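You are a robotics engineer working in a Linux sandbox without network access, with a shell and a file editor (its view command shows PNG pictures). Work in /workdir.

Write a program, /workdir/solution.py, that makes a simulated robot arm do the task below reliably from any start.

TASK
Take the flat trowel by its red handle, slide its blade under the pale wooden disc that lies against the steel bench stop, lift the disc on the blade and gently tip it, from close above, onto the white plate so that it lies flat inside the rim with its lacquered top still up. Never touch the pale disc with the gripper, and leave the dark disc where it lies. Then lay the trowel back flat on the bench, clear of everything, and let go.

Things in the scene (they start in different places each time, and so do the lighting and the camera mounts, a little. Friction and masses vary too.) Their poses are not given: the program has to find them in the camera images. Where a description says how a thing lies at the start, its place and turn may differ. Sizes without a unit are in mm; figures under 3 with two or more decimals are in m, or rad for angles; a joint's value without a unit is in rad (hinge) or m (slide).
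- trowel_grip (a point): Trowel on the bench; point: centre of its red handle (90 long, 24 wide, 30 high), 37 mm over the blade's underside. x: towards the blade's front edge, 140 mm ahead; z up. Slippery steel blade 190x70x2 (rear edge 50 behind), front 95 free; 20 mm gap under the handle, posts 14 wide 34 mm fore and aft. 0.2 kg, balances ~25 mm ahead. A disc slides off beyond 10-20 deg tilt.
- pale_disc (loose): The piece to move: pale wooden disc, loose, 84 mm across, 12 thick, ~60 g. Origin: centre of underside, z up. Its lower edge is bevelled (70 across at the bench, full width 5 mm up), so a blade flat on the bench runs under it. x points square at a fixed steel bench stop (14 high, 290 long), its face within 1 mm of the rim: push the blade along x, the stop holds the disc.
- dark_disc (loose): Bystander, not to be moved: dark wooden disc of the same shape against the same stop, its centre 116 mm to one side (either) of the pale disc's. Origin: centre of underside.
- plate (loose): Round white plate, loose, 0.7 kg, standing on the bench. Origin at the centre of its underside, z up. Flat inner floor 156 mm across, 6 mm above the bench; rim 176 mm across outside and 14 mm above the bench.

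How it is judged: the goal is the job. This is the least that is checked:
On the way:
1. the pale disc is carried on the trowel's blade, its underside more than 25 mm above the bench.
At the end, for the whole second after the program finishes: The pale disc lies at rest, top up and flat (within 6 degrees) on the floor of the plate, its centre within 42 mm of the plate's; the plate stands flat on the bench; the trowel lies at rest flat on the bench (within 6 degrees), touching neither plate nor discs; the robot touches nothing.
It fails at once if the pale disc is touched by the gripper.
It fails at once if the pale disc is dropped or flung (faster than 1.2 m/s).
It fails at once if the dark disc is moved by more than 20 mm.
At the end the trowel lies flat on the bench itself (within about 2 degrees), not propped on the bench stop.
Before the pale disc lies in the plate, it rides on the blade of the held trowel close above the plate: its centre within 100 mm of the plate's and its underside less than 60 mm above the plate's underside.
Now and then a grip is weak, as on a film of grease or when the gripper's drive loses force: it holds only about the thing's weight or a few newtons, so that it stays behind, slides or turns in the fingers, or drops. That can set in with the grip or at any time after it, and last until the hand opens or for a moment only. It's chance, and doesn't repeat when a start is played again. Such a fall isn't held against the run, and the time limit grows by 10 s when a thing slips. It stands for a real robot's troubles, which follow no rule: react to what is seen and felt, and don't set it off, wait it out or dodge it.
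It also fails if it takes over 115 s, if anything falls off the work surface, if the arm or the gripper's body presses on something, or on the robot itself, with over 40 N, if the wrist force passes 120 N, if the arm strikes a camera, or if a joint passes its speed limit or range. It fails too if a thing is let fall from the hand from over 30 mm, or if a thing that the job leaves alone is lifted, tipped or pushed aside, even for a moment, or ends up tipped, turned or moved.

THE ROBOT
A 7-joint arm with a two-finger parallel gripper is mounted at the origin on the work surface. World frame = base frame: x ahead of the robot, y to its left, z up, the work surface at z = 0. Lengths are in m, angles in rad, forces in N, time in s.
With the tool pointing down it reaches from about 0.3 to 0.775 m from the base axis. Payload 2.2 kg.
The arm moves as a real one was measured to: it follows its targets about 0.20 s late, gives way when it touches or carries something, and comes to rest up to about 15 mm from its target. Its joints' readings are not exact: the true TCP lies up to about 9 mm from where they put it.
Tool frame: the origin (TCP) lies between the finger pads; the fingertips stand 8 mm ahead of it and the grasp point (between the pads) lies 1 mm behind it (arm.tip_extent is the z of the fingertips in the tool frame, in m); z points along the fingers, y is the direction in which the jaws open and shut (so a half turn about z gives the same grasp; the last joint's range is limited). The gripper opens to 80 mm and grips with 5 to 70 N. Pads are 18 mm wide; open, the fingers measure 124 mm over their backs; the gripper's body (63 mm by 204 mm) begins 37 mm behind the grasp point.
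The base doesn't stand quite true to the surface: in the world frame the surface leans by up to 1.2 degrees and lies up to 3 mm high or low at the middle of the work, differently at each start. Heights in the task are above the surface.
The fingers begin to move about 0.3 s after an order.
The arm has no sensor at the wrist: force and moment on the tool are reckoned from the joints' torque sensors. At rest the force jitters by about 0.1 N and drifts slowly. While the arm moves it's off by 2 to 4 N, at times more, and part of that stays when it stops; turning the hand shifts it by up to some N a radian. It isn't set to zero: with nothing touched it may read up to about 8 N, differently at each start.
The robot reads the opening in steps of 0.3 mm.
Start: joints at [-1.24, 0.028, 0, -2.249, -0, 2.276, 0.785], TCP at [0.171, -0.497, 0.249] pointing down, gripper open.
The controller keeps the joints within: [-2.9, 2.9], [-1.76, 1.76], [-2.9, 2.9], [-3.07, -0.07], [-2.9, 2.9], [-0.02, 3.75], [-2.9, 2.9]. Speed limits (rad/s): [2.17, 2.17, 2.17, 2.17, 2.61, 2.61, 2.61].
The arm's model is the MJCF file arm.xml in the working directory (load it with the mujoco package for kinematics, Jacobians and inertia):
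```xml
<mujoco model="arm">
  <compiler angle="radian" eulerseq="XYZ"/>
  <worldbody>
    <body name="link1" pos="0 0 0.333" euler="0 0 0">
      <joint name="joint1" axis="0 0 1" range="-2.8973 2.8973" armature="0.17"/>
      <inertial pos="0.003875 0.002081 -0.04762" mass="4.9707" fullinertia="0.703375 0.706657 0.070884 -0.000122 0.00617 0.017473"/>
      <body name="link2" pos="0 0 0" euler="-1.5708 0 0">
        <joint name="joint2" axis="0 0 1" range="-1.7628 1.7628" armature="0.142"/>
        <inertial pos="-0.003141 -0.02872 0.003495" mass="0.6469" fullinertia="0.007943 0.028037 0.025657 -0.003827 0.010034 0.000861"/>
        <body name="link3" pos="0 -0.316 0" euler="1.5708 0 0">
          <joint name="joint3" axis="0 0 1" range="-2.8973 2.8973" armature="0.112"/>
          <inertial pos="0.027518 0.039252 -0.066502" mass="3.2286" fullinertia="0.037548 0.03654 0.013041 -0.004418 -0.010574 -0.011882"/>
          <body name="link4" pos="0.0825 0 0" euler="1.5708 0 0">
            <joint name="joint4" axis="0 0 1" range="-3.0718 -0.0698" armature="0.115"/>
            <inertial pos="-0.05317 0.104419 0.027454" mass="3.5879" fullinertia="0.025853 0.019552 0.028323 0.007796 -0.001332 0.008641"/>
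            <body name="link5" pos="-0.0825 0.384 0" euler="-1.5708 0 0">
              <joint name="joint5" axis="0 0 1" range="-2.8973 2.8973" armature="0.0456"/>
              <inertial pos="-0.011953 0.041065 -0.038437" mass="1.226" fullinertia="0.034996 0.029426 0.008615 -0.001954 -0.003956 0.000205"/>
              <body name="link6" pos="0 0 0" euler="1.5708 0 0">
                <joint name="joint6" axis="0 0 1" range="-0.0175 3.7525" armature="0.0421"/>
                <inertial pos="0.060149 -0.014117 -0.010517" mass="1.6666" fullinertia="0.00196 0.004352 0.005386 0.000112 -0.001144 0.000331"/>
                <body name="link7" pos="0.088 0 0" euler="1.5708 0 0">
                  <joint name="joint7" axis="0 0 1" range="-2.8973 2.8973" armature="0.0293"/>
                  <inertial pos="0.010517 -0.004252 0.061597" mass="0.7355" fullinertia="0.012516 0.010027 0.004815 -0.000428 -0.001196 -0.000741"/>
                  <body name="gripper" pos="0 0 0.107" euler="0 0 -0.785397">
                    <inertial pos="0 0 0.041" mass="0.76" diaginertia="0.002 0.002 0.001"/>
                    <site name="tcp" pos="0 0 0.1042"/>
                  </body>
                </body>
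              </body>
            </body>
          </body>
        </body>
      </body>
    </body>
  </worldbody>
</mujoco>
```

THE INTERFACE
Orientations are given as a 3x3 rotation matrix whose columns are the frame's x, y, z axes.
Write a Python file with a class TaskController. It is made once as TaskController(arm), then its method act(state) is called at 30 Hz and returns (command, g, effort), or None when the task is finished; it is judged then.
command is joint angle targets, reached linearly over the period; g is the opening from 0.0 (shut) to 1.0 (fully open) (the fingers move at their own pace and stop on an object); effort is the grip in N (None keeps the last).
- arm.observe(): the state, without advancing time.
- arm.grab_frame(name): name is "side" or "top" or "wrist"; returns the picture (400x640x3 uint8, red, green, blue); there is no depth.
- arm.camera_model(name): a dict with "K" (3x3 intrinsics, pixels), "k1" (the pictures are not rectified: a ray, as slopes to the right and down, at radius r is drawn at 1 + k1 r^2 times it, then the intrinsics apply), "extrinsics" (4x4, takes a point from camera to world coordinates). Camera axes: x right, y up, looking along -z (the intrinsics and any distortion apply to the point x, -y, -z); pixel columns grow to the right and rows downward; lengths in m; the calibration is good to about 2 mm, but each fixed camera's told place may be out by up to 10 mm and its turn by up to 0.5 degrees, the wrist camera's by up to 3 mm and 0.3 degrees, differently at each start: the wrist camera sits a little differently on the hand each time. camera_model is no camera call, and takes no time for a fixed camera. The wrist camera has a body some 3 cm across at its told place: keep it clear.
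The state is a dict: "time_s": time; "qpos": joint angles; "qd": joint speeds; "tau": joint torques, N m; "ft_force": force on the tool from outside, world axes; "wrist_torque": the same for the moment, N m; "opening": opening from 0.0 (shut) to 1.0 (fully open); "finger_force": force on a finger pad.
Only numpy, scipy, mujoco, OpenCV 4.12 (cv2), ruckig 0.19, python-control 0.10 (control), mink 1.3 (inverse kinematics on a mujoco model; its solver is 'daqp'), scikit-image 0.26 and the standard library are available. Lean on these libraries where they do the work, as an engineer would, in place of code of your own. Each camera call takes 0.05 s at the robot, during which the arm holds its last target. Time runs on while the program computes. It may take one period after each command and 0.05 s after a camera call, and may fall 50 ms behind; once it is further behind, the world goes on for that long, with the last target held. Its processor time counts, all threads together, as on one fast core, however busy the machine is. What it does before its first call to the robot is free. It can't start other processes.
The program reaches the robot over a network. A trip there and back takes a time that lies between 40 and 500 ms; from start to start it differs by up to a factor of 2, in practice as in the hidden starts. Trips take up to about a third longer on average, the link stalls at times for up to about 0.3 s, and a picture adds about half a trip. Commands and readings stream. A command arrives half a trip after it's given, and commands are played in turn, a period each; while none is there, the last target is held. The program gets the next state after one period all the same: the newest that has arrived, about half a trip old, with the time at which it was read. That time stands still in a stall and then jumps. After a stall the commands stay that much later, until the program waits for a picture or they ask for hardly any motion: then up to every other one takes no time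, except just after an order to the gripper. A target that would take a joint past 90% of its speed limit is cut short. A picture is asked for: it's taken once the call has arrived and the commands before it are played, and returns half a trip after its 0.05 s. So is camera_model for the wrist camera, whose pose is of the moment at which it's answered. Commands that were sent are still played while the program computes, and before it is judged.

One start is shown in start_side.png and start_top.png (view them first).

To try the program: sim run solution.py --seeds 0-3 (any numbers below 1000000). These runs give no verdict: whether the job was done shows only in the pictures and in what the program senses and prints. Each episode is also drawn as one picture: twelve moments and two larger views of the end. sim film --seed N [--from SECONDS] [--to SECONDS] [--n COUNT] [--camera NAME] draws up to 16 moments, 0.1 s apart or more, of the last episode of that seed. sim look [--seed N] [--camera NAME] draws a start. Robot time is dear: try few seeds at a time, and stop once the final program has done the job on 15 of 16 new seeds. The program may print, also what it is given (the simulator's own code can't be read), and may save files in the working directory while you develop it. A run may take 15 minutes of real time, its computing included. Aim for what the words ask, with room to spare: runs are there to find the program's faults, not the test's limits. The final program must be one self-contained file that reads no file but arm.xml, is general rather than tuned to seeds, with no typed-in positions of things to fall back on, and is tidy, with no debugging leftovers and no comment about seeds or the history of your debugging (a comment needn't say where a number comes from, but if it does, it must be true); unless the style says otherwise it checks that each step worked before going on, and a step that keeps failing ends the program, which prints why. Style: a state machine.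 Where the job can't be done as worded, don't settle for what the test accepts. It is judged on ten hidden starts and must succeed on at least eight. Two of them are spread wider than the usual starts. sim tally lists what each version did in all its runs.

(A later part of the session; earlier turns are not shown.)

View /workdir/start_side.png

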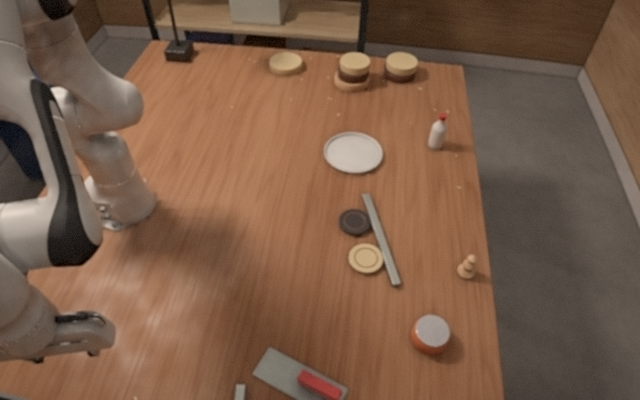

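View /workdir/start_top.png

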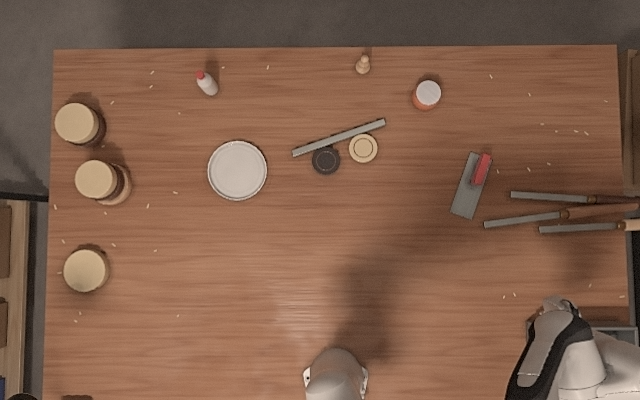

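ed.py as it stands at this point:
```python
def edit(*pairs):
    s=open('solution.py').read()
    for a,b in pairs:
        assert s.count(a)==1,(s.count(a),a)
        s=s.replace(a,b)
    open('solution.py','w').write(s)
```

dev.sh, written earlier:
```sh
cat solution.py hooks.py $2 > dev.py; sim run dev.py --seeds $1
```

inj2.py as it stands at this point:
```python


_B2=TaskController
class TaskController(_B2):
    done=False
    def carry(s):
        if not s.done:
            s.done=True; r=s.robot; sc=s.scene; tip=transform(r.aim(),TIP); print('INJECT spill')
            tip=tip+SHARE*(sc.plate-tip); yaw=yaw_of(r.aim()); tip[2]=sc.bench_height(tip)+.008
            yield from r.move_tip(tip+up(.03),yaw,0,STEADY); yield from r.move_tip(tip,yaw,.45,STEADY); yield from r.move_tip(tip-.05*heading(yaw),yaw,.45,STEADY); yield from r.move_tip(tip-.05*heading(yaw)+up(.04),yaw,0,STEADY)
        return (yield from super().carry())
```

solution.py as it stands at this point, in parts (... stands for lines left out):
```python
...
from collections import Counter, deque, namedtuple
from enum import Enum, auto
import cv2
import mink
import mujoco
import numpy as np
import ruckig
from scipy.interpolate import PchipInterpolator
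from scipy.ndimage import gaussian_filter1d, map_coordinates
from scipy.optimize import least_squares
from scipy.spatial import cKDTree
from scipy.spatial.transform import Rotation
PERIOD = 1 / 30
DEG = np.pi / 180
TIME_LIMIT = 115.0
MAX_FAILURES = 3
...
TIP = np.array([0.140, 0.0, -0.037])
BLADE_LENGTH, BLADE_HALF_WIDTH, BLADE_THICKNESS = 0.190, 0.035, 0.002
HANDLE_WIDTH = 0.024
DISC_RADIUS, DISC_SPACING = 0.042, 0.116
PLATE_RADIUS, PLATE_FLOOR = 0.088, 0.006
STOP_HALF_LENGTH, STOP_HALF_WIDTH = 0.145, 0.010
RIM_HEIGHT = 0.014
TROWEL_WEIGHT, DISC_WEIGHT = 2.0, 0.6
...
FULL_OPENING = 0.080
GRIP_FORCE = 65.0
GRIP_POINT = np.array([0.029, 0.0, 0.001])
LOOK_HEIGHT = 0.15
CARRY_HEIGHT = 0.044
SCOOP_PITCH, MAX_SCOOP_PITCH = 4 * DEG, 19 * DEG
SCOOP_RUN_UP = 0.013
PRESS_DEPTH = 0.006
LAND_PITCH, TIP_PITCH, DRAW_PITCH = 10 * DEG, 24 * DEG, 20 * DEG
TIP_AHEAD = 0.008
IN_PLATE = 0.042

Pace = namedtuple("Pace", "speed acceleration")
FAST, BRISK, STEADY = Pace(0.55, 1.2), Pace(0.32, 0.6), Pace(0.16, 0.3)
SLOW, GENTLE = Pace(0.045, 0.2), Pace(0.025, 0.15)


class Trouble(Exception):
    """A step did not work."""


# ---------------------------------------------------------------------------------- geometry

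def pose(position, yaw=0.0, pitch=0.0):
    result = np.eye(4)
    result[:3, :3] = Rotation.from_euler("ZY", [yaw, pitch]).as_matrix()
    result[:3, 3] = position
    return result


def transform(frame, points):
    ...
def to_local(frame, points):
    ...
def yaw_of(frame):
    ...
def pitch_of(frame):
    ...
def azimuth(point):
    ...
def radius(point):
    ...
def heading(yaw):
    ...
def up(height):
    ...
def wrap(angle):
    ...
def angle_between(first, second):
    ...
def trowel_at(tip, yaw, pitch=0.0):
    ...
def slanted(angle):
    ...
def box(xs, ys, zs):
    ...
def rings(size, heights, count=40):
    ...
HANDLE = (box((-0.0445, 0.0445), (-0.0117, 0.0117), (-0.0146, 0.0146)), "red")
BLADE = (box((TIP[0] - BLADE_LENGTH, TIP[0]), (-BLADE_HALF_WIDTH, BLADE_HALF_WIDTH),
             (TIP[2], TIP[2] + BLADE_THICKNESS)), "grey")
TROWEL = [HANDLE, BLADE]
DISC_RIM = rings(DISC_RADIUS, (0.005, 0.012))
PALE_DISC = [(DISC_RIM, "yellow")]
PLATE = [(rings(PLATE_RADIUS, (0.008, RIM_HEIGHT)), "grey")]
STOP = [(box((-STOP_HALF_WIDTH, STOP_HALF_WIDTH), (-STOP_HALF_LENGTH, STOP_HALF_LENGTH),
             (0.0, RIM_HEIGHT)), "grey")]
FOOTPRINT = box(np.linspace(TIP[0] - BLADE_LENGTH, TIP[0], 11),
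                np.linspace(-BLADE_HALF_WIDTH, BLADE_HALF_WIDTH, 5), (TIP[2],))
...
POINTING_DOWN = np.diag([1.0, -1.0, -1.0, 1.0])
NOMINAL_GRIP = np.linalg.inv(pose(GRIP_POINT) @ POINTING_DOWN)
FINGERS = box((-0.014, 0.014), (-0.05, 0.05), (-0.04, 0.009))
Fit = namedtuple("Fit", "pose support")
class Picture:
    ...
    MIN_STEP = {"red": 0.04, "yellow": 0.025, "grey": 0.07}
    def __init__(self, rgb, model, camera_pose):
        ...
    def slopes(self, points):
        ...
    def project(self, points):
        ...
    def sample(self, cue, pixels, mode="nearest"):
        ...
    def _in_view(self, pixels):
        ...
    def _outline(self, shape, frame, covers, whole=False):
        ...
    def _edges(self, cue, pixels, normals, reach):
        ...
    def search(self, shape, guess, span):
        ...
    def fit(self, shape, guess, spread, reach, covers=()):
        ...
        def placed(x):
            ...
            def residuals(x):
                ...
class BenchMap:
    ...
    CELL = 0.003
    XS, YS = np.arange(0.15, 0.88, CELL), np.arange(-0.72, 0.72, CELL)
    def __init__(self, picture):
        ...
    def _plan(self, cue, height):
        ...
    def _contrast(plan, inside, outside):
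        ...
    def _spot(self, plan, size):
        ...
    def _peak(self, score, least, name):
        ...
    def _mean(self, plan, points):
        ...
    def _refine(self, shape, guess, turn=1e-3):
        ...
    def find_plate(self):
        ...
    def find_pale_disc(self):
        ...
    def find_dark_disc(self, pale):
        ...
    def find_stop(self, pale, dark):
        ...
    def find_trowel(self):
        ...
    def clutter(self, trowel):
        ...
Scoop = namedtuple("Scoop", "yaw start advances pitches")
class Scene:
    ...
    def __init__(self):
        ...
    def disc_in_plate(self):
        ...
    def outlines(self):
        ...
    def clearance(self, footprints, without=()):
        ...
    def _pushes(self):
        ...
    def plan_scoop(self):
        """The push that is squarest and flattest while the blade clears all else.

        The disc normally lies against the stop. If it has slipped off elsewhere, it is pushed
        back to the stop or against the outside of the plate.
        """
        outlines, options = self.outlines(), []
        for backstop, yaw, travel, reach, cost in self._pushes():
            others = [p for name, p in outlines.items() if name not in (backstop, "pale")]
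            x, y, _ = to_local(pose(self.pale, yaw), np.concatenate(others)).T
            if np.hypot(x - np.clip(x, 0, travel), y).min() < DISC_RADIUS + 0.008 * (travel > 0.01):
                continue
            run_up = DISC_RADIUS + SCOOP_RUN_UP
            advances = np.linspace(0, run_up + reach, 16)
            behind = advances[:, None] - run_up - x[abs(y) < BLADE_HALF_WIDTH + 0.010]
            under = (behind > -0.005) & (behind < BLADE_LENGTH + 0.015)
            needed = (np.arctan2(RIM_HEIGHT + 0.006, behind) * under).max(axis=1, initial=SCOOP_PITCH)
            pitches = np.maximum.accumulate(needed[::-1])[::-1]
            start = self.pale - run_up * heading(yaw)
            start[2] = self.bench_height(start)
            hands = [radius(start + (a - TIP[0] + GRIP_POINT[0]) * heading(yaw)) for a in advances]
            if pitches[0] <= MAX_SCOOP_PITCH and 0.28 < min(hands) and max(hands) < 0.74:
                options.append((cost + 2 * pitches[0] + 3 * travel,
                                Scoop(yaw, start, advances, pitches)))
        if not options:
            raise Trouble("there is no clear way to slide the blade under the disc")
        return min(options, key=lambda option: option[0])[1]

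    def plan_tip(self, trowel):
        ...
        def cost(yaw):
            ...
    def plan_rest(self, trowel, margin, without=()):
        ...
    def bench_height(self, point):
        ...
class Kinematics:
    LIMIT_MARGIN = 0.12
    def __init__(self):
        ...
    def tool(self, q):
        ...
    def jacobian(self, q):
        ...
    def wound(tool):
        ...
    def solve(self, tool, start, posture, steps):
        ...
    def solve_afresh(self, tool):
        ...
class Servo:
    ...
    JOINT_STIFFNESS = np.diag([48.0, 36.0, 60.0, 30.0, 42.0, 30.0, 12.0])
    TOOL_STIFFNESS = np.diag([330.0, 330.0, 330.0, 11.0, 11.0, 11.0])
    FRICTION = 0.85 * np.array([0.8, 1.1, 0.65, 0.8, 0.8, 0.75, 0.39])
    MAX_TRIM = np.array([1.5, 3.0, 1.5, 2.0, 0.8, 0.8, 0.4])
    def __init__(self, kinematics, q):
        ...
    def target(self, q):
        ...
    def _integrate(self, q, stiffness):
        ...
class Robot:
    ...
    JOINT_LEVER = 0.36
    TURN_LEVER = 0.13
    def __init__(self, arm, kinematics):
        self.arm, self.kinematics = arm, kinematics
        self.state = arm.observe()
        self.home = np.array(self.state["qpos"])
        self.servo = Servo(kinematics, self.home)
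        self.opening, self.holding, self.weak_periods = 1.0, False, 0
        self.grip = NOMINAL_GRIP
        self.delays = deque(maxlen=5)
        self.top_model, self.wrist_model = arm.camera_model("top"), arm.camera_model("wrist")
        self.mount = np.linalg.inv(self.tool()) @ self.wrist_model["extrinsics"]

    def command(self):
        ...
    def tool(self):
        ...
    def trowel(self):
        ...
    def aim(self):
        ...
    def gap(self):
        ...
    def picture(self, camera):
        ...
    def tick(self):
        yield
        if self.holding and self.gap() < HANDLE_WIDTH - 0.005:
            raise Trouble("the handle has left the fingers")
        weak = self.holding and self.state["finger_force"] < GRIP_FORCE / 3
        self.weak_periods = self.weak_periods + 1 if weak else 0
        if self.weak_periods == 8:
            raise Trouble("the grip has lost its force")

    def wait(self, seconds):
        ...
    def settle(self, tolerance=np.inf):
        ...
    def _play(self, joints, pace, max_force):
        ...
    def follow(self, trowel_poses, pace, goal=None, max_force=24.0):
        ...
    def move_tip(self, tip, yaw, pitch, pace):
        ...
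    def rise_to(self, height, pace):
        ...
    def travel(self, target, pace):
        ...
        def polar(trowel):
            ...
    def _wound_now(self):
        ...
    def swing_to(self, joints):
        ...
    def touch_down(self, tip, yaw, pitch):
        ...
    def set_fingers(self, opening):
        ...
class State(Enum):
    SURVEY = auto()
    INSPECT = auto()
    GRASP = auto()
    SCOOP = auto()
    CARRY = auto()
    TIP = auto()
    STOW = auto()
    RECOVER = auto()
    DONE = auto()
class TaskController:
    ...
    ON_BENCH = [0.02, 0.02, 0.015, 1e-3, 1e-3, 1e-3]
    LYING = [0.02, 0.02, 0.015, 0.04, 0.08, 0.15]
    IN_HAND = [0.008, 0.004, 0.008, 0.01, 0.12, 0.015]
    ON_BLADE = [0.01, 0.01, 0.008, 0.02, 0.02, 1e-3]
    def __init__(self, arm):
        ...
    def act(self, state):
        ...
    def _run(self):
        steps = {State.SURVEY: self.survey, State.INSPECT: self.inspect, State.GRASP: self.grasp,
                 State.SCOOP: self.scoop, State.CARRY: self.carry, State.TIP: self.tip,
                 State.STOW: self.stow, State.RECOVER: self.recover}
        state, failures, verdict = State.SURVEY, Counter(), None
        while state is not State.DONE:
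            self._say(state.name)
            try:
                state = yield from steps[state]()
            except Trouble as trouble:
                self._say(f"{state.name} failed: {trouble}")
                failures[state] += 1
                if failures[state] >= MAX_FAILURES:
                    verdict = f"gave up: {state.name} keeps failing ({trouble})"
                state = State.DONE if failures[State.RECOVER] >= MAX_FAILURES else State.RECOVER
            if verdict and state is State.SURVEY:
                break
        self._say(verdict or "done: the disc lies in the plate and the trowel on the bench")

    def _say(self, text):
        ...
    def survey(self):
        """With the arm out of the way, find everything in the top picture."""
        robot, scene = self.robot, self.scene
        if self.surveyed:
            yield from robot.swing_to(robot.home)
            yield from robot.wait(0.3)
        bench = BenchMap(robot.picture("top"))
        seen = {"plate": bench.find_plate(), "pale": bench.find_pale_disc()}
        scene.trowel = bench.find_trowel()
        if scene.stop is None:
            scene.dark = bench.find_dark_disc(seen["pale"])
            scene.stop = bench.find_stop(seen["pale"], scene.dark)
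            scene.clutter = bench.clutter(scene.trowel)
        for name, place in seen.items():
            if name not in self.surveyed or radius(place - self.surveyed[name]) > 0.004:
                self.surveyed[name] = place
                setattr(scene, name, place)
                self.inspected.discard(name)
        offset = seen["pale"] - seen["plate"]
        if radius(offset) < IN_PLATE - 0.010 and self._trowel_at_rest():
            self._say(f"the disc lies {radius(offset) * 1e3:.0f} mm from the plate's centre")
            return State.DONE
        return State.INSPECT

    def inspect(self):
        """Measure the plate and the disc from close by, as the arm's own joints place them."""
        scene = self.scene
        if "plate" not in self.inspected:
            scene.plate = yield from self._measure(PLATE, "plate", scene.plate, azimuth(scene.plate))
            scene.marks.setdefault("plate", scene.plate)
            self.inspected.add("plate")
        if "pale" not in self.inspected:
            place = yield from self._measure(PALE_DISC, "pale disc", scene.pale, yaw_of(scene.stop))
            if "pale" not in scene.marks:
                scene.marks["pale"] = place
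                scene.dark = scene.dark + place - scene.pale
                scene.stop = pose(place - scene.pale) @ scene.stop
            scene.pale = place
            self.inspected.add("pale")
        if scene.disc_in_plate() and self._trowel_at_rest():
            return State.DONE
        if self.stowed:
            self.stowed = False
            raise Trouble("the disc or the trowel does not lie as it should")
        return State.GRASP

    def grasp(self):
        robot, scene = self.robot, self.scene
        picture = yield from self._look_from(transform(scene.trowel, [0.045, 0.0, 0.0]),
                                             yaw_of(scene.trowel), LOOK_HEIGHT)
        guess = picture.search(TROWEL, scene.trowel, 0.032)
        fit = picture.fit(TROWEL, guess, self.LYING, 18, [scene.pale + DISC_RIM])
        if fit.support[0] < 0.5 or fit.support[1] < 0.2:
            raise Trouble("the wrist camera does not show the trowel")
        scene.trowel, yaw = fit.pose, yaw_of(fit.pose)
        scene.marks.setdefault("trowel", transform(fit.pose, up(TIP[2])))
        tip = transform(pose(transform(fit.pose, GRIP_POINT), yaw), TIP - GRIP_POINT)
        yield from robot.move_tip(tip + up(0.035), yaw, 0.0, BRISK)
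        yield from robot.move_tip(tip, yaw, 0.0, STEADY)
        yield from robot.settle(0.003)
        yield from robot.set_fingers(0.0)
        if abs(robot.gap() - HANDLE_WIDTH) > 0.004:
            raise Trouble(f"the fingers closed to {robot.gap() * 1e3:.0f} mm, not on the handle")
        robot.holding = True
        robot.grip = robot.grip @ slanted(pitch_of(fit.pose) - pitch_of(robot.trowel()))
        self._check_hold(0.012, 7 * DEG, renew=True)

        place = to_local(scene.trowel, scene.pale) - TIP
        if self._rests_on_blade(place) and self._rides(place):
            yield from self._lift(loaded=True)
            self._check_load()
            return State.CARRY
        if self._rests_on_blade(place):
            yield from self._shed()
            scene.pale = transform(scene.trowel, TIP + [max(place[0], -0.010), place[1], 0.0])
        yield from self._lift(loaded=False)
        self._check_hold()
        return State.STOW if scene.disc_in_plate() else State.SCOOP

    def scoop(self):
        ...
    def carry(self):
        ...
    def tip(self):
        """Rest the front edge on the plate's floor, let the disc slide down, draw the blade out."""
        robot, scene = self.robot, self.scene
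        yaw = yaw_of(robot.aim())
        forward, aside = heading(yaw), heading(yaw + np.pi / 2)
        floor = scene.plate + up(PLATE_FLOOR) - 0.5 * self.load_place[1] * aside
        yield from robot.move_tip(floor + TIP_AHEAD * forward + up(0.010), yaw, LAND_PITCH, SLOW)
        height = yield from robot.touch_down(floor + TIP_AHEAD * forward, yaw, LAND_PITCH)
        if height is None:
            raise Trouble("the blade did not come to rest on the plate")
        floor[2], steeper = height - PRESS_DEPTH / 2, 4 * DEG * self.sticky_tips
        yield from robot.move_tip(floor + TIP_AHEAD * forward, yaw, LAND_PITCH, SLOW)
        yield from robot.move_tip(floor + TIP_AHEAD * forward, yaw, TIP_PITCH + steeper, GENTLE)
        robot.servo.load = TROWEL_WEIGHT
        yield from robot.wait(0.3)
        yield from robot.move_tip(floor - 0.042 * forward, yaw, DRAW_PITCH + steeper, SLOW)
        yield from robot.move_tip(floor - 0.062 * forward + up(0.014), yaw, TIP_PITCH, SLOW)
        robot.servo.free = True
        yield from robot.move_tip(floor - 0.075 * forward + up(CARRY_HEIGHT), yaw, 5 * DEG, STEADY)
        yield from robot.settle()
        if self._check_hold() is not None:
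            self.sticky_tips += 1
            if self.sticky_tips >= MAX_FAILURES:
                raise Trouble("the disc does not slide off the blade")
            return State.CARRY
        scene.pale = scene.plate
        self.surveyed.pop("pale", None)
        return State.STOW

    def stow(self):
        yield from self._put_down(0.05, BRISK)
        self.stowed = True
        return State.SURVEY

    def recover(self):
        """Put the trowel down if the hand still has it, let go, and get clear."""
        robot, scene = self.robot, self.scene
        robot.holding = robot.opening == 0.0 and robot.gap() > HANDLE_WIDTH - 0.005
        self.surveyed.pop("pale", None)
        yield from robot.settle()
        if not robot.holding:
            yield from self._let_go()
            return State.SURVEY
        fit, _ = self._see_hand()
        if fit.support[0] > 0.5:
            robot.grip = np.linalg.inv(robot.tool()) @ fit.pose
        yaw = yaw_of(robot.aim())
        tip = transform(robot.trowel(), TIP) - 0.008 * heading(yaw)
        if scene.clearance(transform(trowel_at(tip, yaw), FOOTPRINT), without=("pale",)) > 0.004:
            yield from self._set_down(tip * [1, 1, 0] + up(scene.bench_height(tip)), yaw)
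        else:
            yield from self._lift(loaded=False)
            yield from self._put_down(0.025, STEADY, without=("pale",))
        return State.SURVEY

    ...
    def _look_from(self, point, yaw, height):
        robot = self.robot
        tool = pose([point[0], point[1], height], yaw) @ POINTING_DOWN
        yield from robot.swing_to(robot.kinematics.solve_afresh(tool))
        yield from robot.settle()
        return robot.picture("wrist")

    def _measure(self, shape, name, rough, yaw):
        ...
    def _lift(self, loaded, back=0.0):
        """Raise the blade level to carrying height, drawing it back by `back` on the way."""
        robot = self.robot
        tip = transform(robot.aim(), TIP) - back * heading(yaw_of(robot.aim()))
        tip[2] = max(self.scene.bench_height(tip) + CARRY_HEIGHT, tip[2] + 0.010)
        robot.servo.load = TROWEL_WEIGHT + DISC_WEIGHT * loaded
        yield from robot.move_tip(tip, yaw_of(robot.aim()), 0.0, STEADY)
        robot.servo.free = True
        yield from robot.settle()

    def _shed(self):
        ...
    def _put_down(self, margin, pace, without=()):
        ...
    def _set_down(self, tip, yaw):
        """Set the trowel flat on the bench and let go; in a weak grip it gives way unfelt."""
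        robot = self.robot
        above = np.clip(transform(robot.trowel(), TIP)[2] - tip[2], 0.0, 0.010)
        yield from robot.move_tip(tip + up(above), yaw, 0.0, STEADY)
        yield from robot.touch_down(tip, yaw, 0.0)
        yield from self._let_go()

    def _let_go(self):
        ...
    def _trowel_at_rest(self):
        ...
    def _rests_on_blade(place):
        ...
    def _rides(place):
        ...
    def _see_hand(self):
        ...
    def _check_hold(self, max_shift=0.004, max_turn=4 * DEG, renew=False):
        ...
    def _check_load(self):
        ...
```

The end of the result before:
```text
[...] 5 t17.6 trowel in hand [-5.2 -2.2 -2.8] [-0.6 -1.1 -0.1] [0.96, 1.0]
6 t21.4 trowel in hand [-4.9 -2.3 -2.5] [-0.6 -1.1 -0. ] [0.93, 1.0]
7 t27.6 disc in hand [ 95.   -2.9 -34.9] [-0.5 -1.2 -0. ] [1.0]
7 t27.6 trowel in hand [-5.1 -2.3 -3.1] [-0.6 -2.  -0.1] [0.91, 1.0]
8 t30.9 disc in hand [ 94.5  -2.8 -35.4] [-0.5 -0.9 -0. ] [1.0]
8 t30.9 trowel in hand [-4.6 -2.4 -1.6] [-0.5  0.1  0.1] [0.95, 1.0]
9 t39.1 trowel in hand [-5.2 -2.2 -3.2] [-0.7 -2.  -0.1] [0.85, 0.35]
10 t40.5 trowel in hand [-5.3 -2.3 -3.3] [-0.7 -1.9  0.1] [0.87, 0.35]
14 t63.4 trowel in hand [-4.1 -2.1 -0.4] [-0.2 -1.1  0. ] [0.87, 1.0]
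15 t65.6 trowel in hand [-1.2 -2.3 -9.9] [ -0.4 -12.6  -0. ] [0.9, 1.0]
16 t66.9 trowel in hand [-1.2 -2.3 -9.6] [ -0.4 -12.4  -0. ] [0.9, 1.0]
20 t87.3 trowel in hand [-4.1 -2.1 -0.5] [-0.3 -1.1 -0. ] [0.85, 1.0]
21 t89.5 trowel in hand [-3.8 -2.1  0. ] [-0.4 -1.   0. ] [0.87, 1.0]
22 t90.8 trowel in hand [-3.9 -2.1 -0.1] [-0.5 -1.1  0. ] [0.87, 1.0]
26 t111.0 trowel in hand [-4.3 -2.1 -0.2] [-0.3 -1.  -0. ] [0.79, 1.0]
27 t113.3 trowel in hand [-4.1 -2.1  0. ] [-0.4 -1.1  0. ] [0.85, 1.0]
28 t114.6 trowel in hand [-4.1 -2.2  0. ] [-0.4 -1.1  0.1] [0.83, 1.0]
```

```bash
cd /workdir; python - <<'E'
from ed import edit
edit(('''    """A step did not work."""
''','''    """A step did not work."""


class Hopeless(Trouble):
    """A step cannot work, however often it is tried."""
'''),
('raise Trouble("there is no clear way','raise Hopeless("there is no clear way'),
('''                if failures[state] >= MAX_FAILURES:
                    verdict = f"gave up: {state.name} keeps failing ({trouble})"''','''                if failures[state] >= MAX_FAILURES or isinstance(trouble, Hopeless):
                    verdict = f"gave up in {state.name}: {trouble}"'''),
('''        weak = self.holding and self.state["finger_force"] < GRIP_FORCE / 3
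        self.weak_periods = self.weak_periods + 1 if weak else 0
        if self.weak_periods == 8:
''','''        weak = self.holding and self.state["finger_force"] < 0.8 * GRIP_FORCE
        self.weak_periods = self.weak_periods + 1 if weak else 0
        if self.weak_periods >= 6 and not self.committed:
'''),
('''self.weak_periods = 1.0, False, 0
''','''self.weak_periods = 1.0, False, 0
        self.committed = False  # a weak grip is no reason to break off the current move
'''),
('''            self._say(state.name)
''','''            self._say(state.name)
            self.robot.committed = state is State.RECOVER
'''),
('''        floor[2], steeper =''','''        robot.committed = True
        floor[2], steeper ='''),
('''        if scene.clearance(transform(trowel_at(tip, yaw), FOOTPRINT), without=("pale",)) > 0.004:
''','''        if radius(tip - scene.plate) < IN_PLATE:
            yield from self._set_down(tip * [1, 1, 0] + up(scene.plate[2] + RIM_HEIGHT), yaw)
        elif scene.clearance(transform(trowel_at(tip, yaw), FOOTPRINT), without=("pale",)) > 0.004:
'''),
('''        """Put the trowel down if the hand still has it, let go, and get clear."""''','''        """Put the trowel down as near as can be if the hand still has it, let go, get clear."""'''),
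('''            yield from self._lift(loaded=False)
            yield from self._put_down(0.025''','''            yield from robot.rise_to(scene.bench_height(tip) + CARRY_HEIGHT - 0.010, STEADY)
            yield from self._put_down(0.025'''),
('''        robot = self.robot
        tip, yaw = transform(robot.trowel(), TIP), yaw_of(robot.aim())
        robot.servo.load = TROWEL_WEIGHT
''','''        robot, scene = self.robot, self.scene
        tip, yaw = transform(robot.trowel(), TIP), yaw_of(robot.aim())
        tip[2] = scene.bench_height(tip) + PLATE_FLOOR * (radius(tip - scene.plate) < PLATE_RADIUS)
        robot.servo.load = TROWEL_WEIGHT
'''),
('''        """Set the trowel flat on the bench and let go; in a weak grip it gives way unfelt."""
        robot = self.robot
''','''        """Lower the trowel level and let go, even if a weak grip hides the touch."""
        robot = self.robot
        robot.committed = True
'''),
('''        self.stowed = True
        return State.SURVEY''','''        self.stowed = True
        if self.robot.state["time_s"] > TIME_LIMIT - 6:
            self._say("no time is left for a last look")
            return State.DONE
        return State.SURVEY'''),
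('''            if state is State.DONE''','''''') if False else ('''"done: the disc lies in the plate and the trowel on the bench"''','''"done"'''),
('''        if scene.disc_in_plate() and self._trowel_at_rest():
            return''','''        if scene.disc_in_plate() and self._trowel_at_rest():
            self._say(f"the disc lies {radius(scene.pale - scene.plate) * 1e3:.0f} mm off centre")
            return'''),
('''{radius(offset) * 1e3:.0f} mm from the plate's centre''','''{radius(offset) * 1e3:.0f} mm off centre'''),
)
E
sed -i 's/tip=tip+SHARE\*(sc.plate-tip);/tip=tip+SHARE*(sc.plate-tip); tip[0]-=.07;/' inj2.py
(cat inj2.py; echo SHARE=.4) > inj1.py; sh dev.sh 17 inj1.py; python show.py | grep -v "trowel in hand"; cp m.png ma.png; cp p.png pa.png
(cat inj.py; echo "MODE,WHEN,AFTER='weak','CARRY',20") > inj1.py; sh dev.sh 7 inj1.py; python show.py
```

```text
seed 17: stopped at 125.01 s: out of time (125.01 s, 3.17 s of it while the program computed)
  peaks (forces smoothed over 0.04 s; joint_speed as a share of its limit): {'wrist_N': 9.24, 'joint_speed': 0.58}
  printed:
       0.1 s  SURVEY
       0.6 s  INSPECT
       7.2 s  GRASP
      16.0 s  SCOOP
      20.8 s  SCOOP failed: the trowel slipped by 3 mm and 9 degrees
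      20.8 s  RECOVER
      28.1 s  SURVEY
      30.7 s  INSPECT
      34.4 s  GRASP
      42.8 s  SCOOP
      54.0 s  CARRY
    INJECT spill
      61.7 s  CARRY failed: the disc is not on the blade
      61.7 s  RECOVER
      67.6 s  SURVEY
      70.7 s  INSPECT
      74.5 s  GRASP
      82.9 s  GRASP failed: the trowel slipped by 5 mm and 1 degrees
      82.9 s  RECOVER
      88.9 s  SURVEY
      92.1 s  INSPECT
      95.9 s  GRASP
     104.6 s  SCOOP
    d/run_9226522191.pkl lag 0.50
     120.0 s  CARRY
     124.6 s  TIP
seed 17 drawn, picture: /workdir/pics/film_11_17.png
1 run
1 t4.6 grey [527.6 280.8  12.5] [ 0. -0.  0.] [1.0]
2 t7.2 disc [688.4  39.1  16.1] [-0. -0.  0.] [0.99]
3 t9.5 trowel [ 555.7 -297.3   41.8] [ 2.8 -1.6 -0.9] [1.0, 1.0]
9 t34.4 disc [689.4  36.9  16.7] [ 0. -0.  0.] [1.0]
10 t36.6 trowel [496.3  48.7  45.5] [-2.5 -1.6  0.2] [0.98, 1.0]
14 t50.7 disc in hand [ 95.    4.  -33.2] [ 0.  -1.7 -0.4] [1.0]
15 t54.0 disc in hand [ 94.6   4.1 -34. ] [-0.2 -1.7 -0.4] [1.0]
19 t74.5 disc [578.5 131.6  16.9] [ 0. -0.  0.] [1.0]
20 t76.6 trowel [383.5 283.3  53. ] [ -2.5 -10.2   0.6] [0.98, 0.63]
22 t82.9 disc in hand [126.3  -2.3   1.7] [ -0.  -10.1  -0. ] [0.39]
23 t84.0 disc in hand [127.3   1.5   9.7] [  0.1 -10.1   0. ] [0.56]
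25 t95.9 disc [579.  131.5  17. ] [0. 0. 0.] [1.0]
26 t98.1 trowel [370.7 288.6  53. ] [-3.2 -9.4  0.6] [0.96, 0.71]
30 t116.7 disc in hand [113.8   3.8 -20.5] [ 1.3 -8.  -0.1] [1.0]
31 t120.0 disc in hand [113.1   3.8 -22.2] [ 1.2 -7.9 -0.1] [1.0]
seed 7: ran (82.54 s, 1.46 s of it while the program computed)
  peaks (forces smoothed over 0.04 s; joint_speed as a share of its limit): {'wrist_N': 7.49, 'joint_speed': 0.57}
  printed:
       0.2 s  SURVEY
       0.8 s  INSPECT
       7.5 s  GRASP
      18.3 s  SCOOP
      31.7 s  CARRY
    INJECT weak 32.4333
      35.2 s  TIP
      47.1 s  TIP failed: the trowel slipped by 1 mm and 9 degrees
      47.1 s  RECOVER
      55.1 s  SURVEY
      57.9 s  INSPECT
      61.9 s  GRASP
      72.0 s  STOW
      78.0 s  SURVEY
      80.6 s  the disc lies 7 mm off centre
      80.6 s  done
    d/run_9226578595.pkl lag 0.57
seed 7 drawn, picture: /workdir/pics/film_12_7.png
1 run
1 t5.0 grey [517.5 213.3   9.6] [-0. -0.  0.] [1.0]
2 t7.5 disc [702.3  -7.2  15.2] [ 0. -0. -0.] [0.97]
3 t10.4 trowel [ 460.8 -273.6   39.4] [-86.4  -0.3   1.1] [0.98, 1.0]
4 t16.0 trowel in hand [-2.7  0.1 -0.1] [0.6 0.2 0.3] [0.91, 1.0]
5 t18.3 trowel in hand [-2.9  0.1 -0.5] [ 0.7 -0.1  0.2] [0.91, 1.0]
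6 t22.4 trowel in hand [-3.3  0.  -1.1] [ 0.8 -0.3  0.3] [0.96, 1.0]
7 t28.3 disc in hand [ 96.    5.5 -34.1] [ 0.6 -0.6  0.3] [1.0]
7 t28.3 trowel in hand [-2.7  0.1 -0.6] [0.9 0.3 0.2] [0.89, 1.0]
8 t31.7 disc in hand [ 95.5   5.4 -34.9] [ 0.7 -0.4  0.3] [1.0]
8 t31.7 trowel in hand [-2.8  0.1 -0.5] [0.8 0.8 0.1] [0.86, 1.0]
9 t35.2 disc in hand [ 95.1   5.3 -36.1] [0.8 0.  0.3] [0.99]
9 t35.2 trowel in hand [-2.3 -0.1  0.5] [0.8 1.4 0.2] [0.91, 0.88]
10 t47.1 trowel in hand [-1.9 -0.2 -6.4] [ 0.2 -9.4  0.1] [0.95, 1.0]
11 t48.3 trowel in hand [-1.8 -0.1 -6.4] [ 0.2 -9.4  0.1] [0.98, 1.0]
13 t61.9 disc [524.3 215.5  16.8] [-0.  0.  0.] [1.0]
14 t64.2 trowel [352.2  82.   41.9] [-9.2 -1.6  1.1] [0.98, 1.0]
15 t69.8 trowel in hand [-3.7  0.   0.2] [ 0.7 -1.   0.4] [0.94, 1.0]
16 t72.0 trowel in hand [-3.7 -0.1  0.1] [ 0.7 -1.3  0.4] [0.98, 1.0]
```

View /workdir/ma.png

View /workdir/pa.png

```bash
cd /workdir; python show.py d/run_9226522191.pkl | grep "trowel in hand"
```

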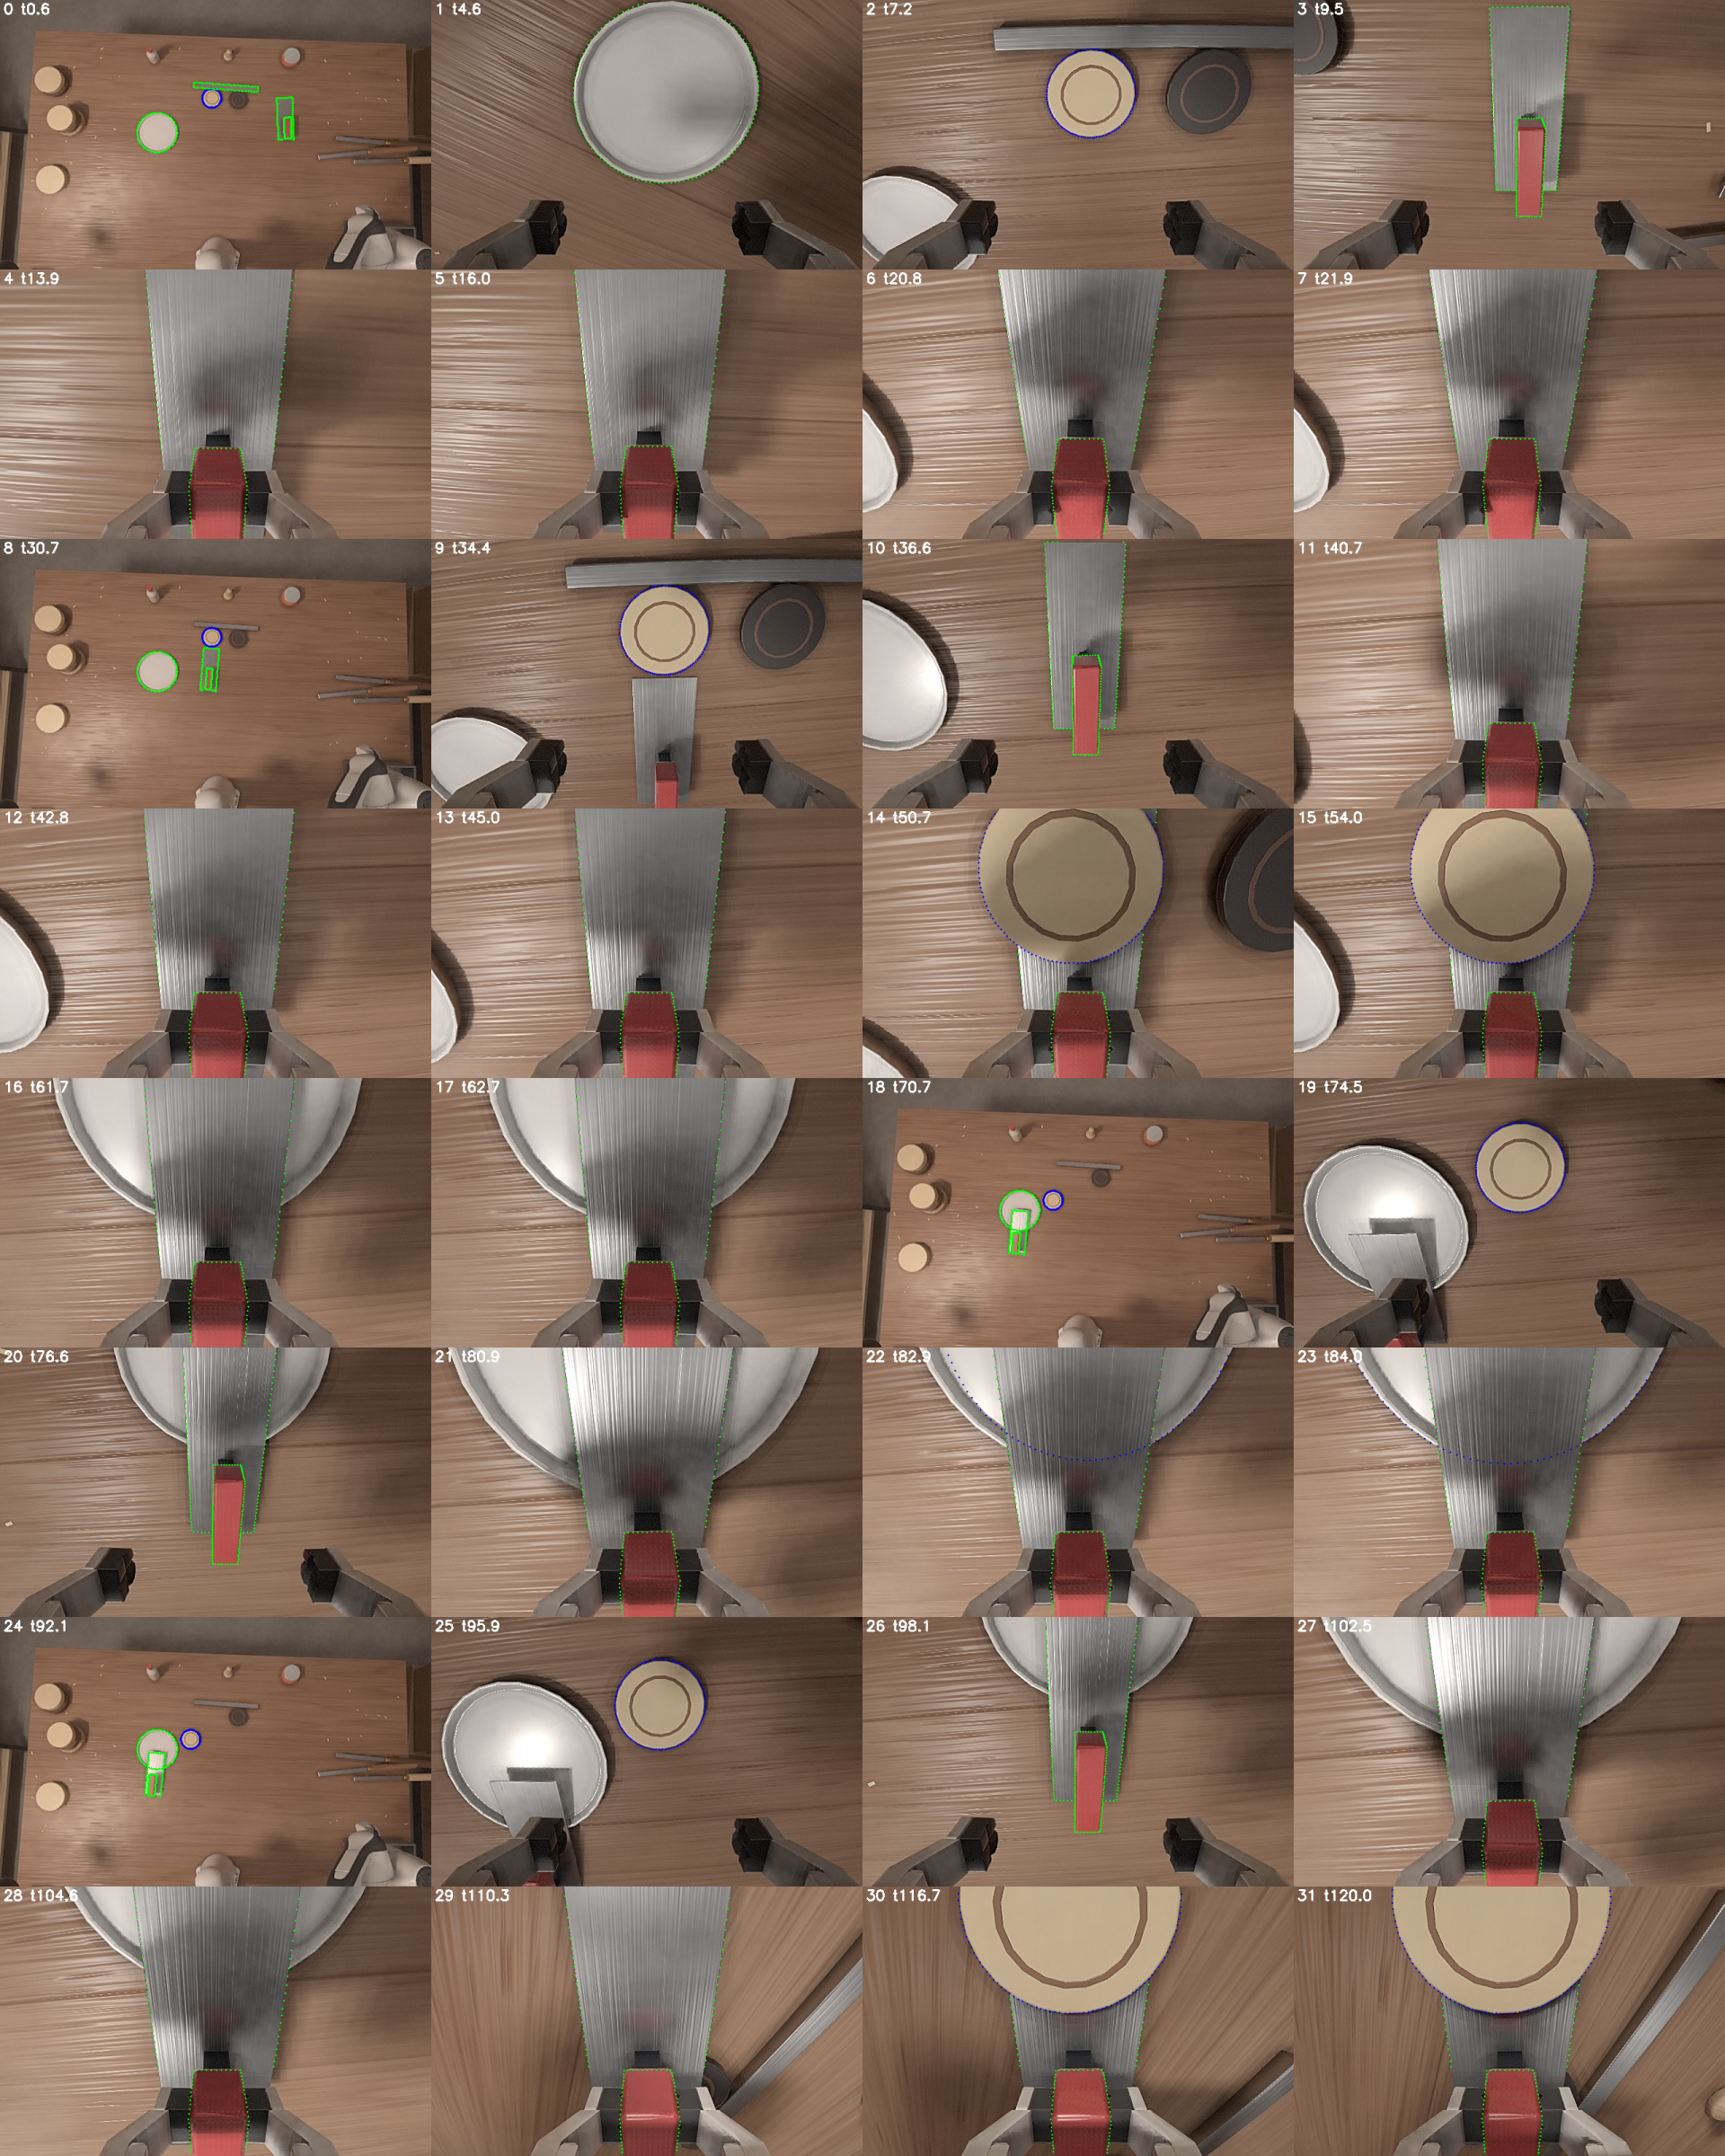

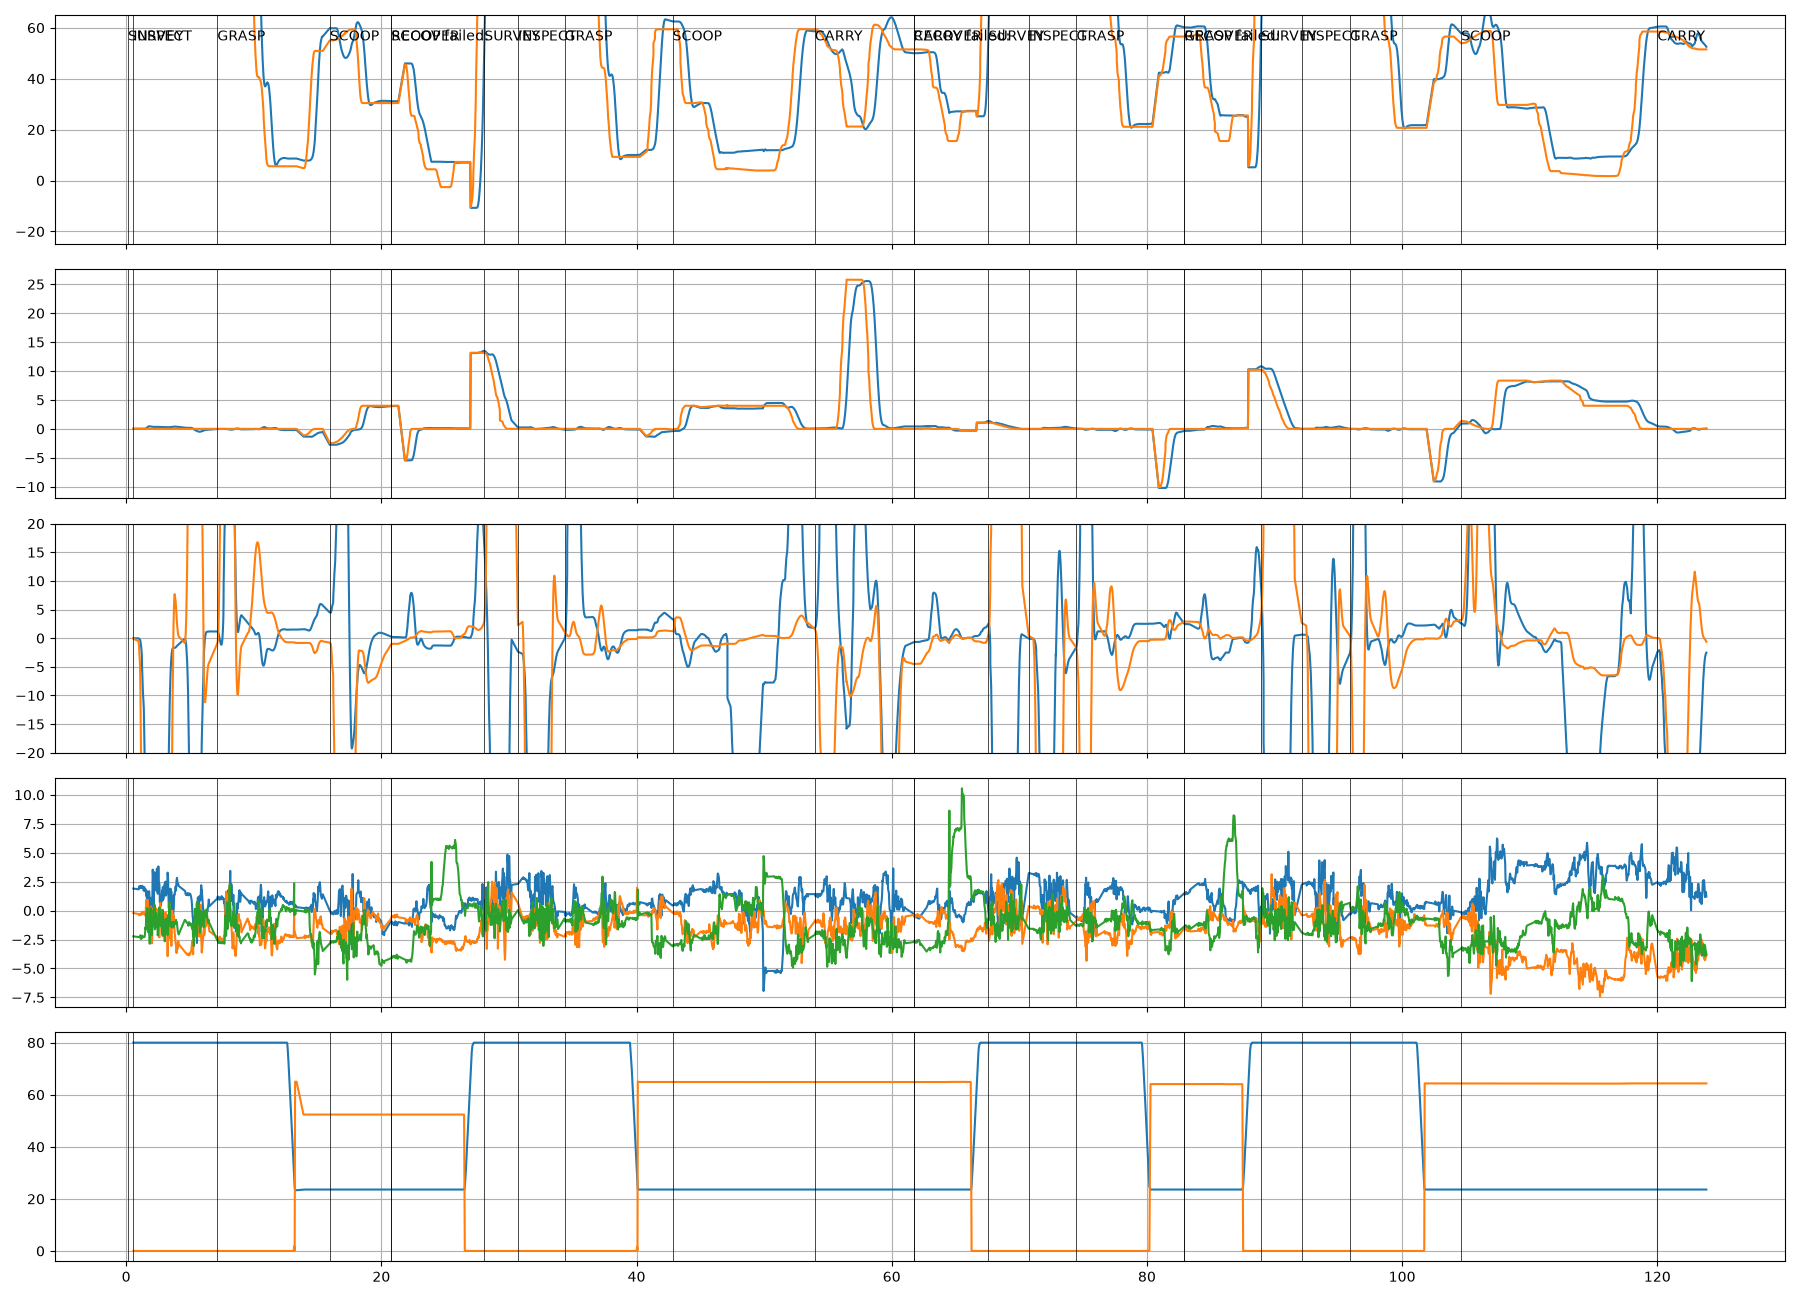

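```text
4 t13.9 trowel in hand [-3.2  0.  -3.5] [-0.3 -1.1 -0.2] [0.97, 1.0]
5 t16.0 trowel in hand [-2.5  0.1 -5.5] [-0.3 -3.6 -0.2] [0.95, 1.0]
6 t20.8 trowel in hand [  0.6  -0.1 -12.7] [ -0.5 -12.9  -0.2] [0.91, 1.0]
7 t21.9 trowel in hand [  0.5  -0.1 -13. ] [ -0.4 -13.   -0.2] [0.91, 1.0]
11 t40.7 trowel in hand [-4.8  0.1 -1. ] [ 0.2 -1.2 -0.3] [0.94, 1.0]
12 t42.8 trowel in hand [-4.9  0.1 -1.2] [ 0.2 -1.3 -0.4] [0.96, 1.0]
13 t45.0 trowel in hand [-5.   0.1 -1.5] [ 0.2 -1.5 -0.4] [0.94, 1.0]
14 t50.7 trowel in hand [-4.8  0.2 -1.4] [ 0.2 -1.6 -0.5] [0.98, 1.0]
15 t54.0 trowel in hand [-4.8  0.2 -0.8] [ 0.2 -0.6 -0.5] [0.96, 1.0]
16 t61.7 trowel in hand [-4.9  0.2 -1.4] [ 0.2 -1.5 -0.5] [0.89, 0.33]
17 t62.7 trowel in hand [-4.9  0.2 -1.3] [ 0.2 -1.4 -0.5] [0.89, 0.33]
21 t80.9 trowel in hand [-4.2 -0.  -4.1] [ 1.  -9.8  0.1] [0.92, 0.34]
22 t82.9 trowel in hand [-4.5  0.1 -4.4] [ 0.9 -9.5  0. ] [0.87, 0.57]
23 t84.0 trowel in hand [-4.7  0.  -5. ] [  0.8 -10.1   0.2] [0.88, 0.59]
27 t102.5 trowel in hand [-4.2 -0.2 -4.4] [ 0.8 -9.   0.2] [0.94, 0.48]
28 t104.6 trowel in hand [-4.2  0.  -3.7] [ 1.  -7.6 -0.1] [0.94, 0.64]
29 t110.3 trowel in hand [-4.1  0.1 -3.8] [ 1.2 -7.9 -0.1] [0.96, 1.0]
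30 t116.7 trowel in hand [-4.1  0.2 -4. ] [ 1.2 -8.1 -0.3] [0.96, 1.0]
31 t120.0 trowel in hand [-4.5  0.2 -4.1] [ 1.2 -7.7 -0.1] [0.93, 1.0]
```

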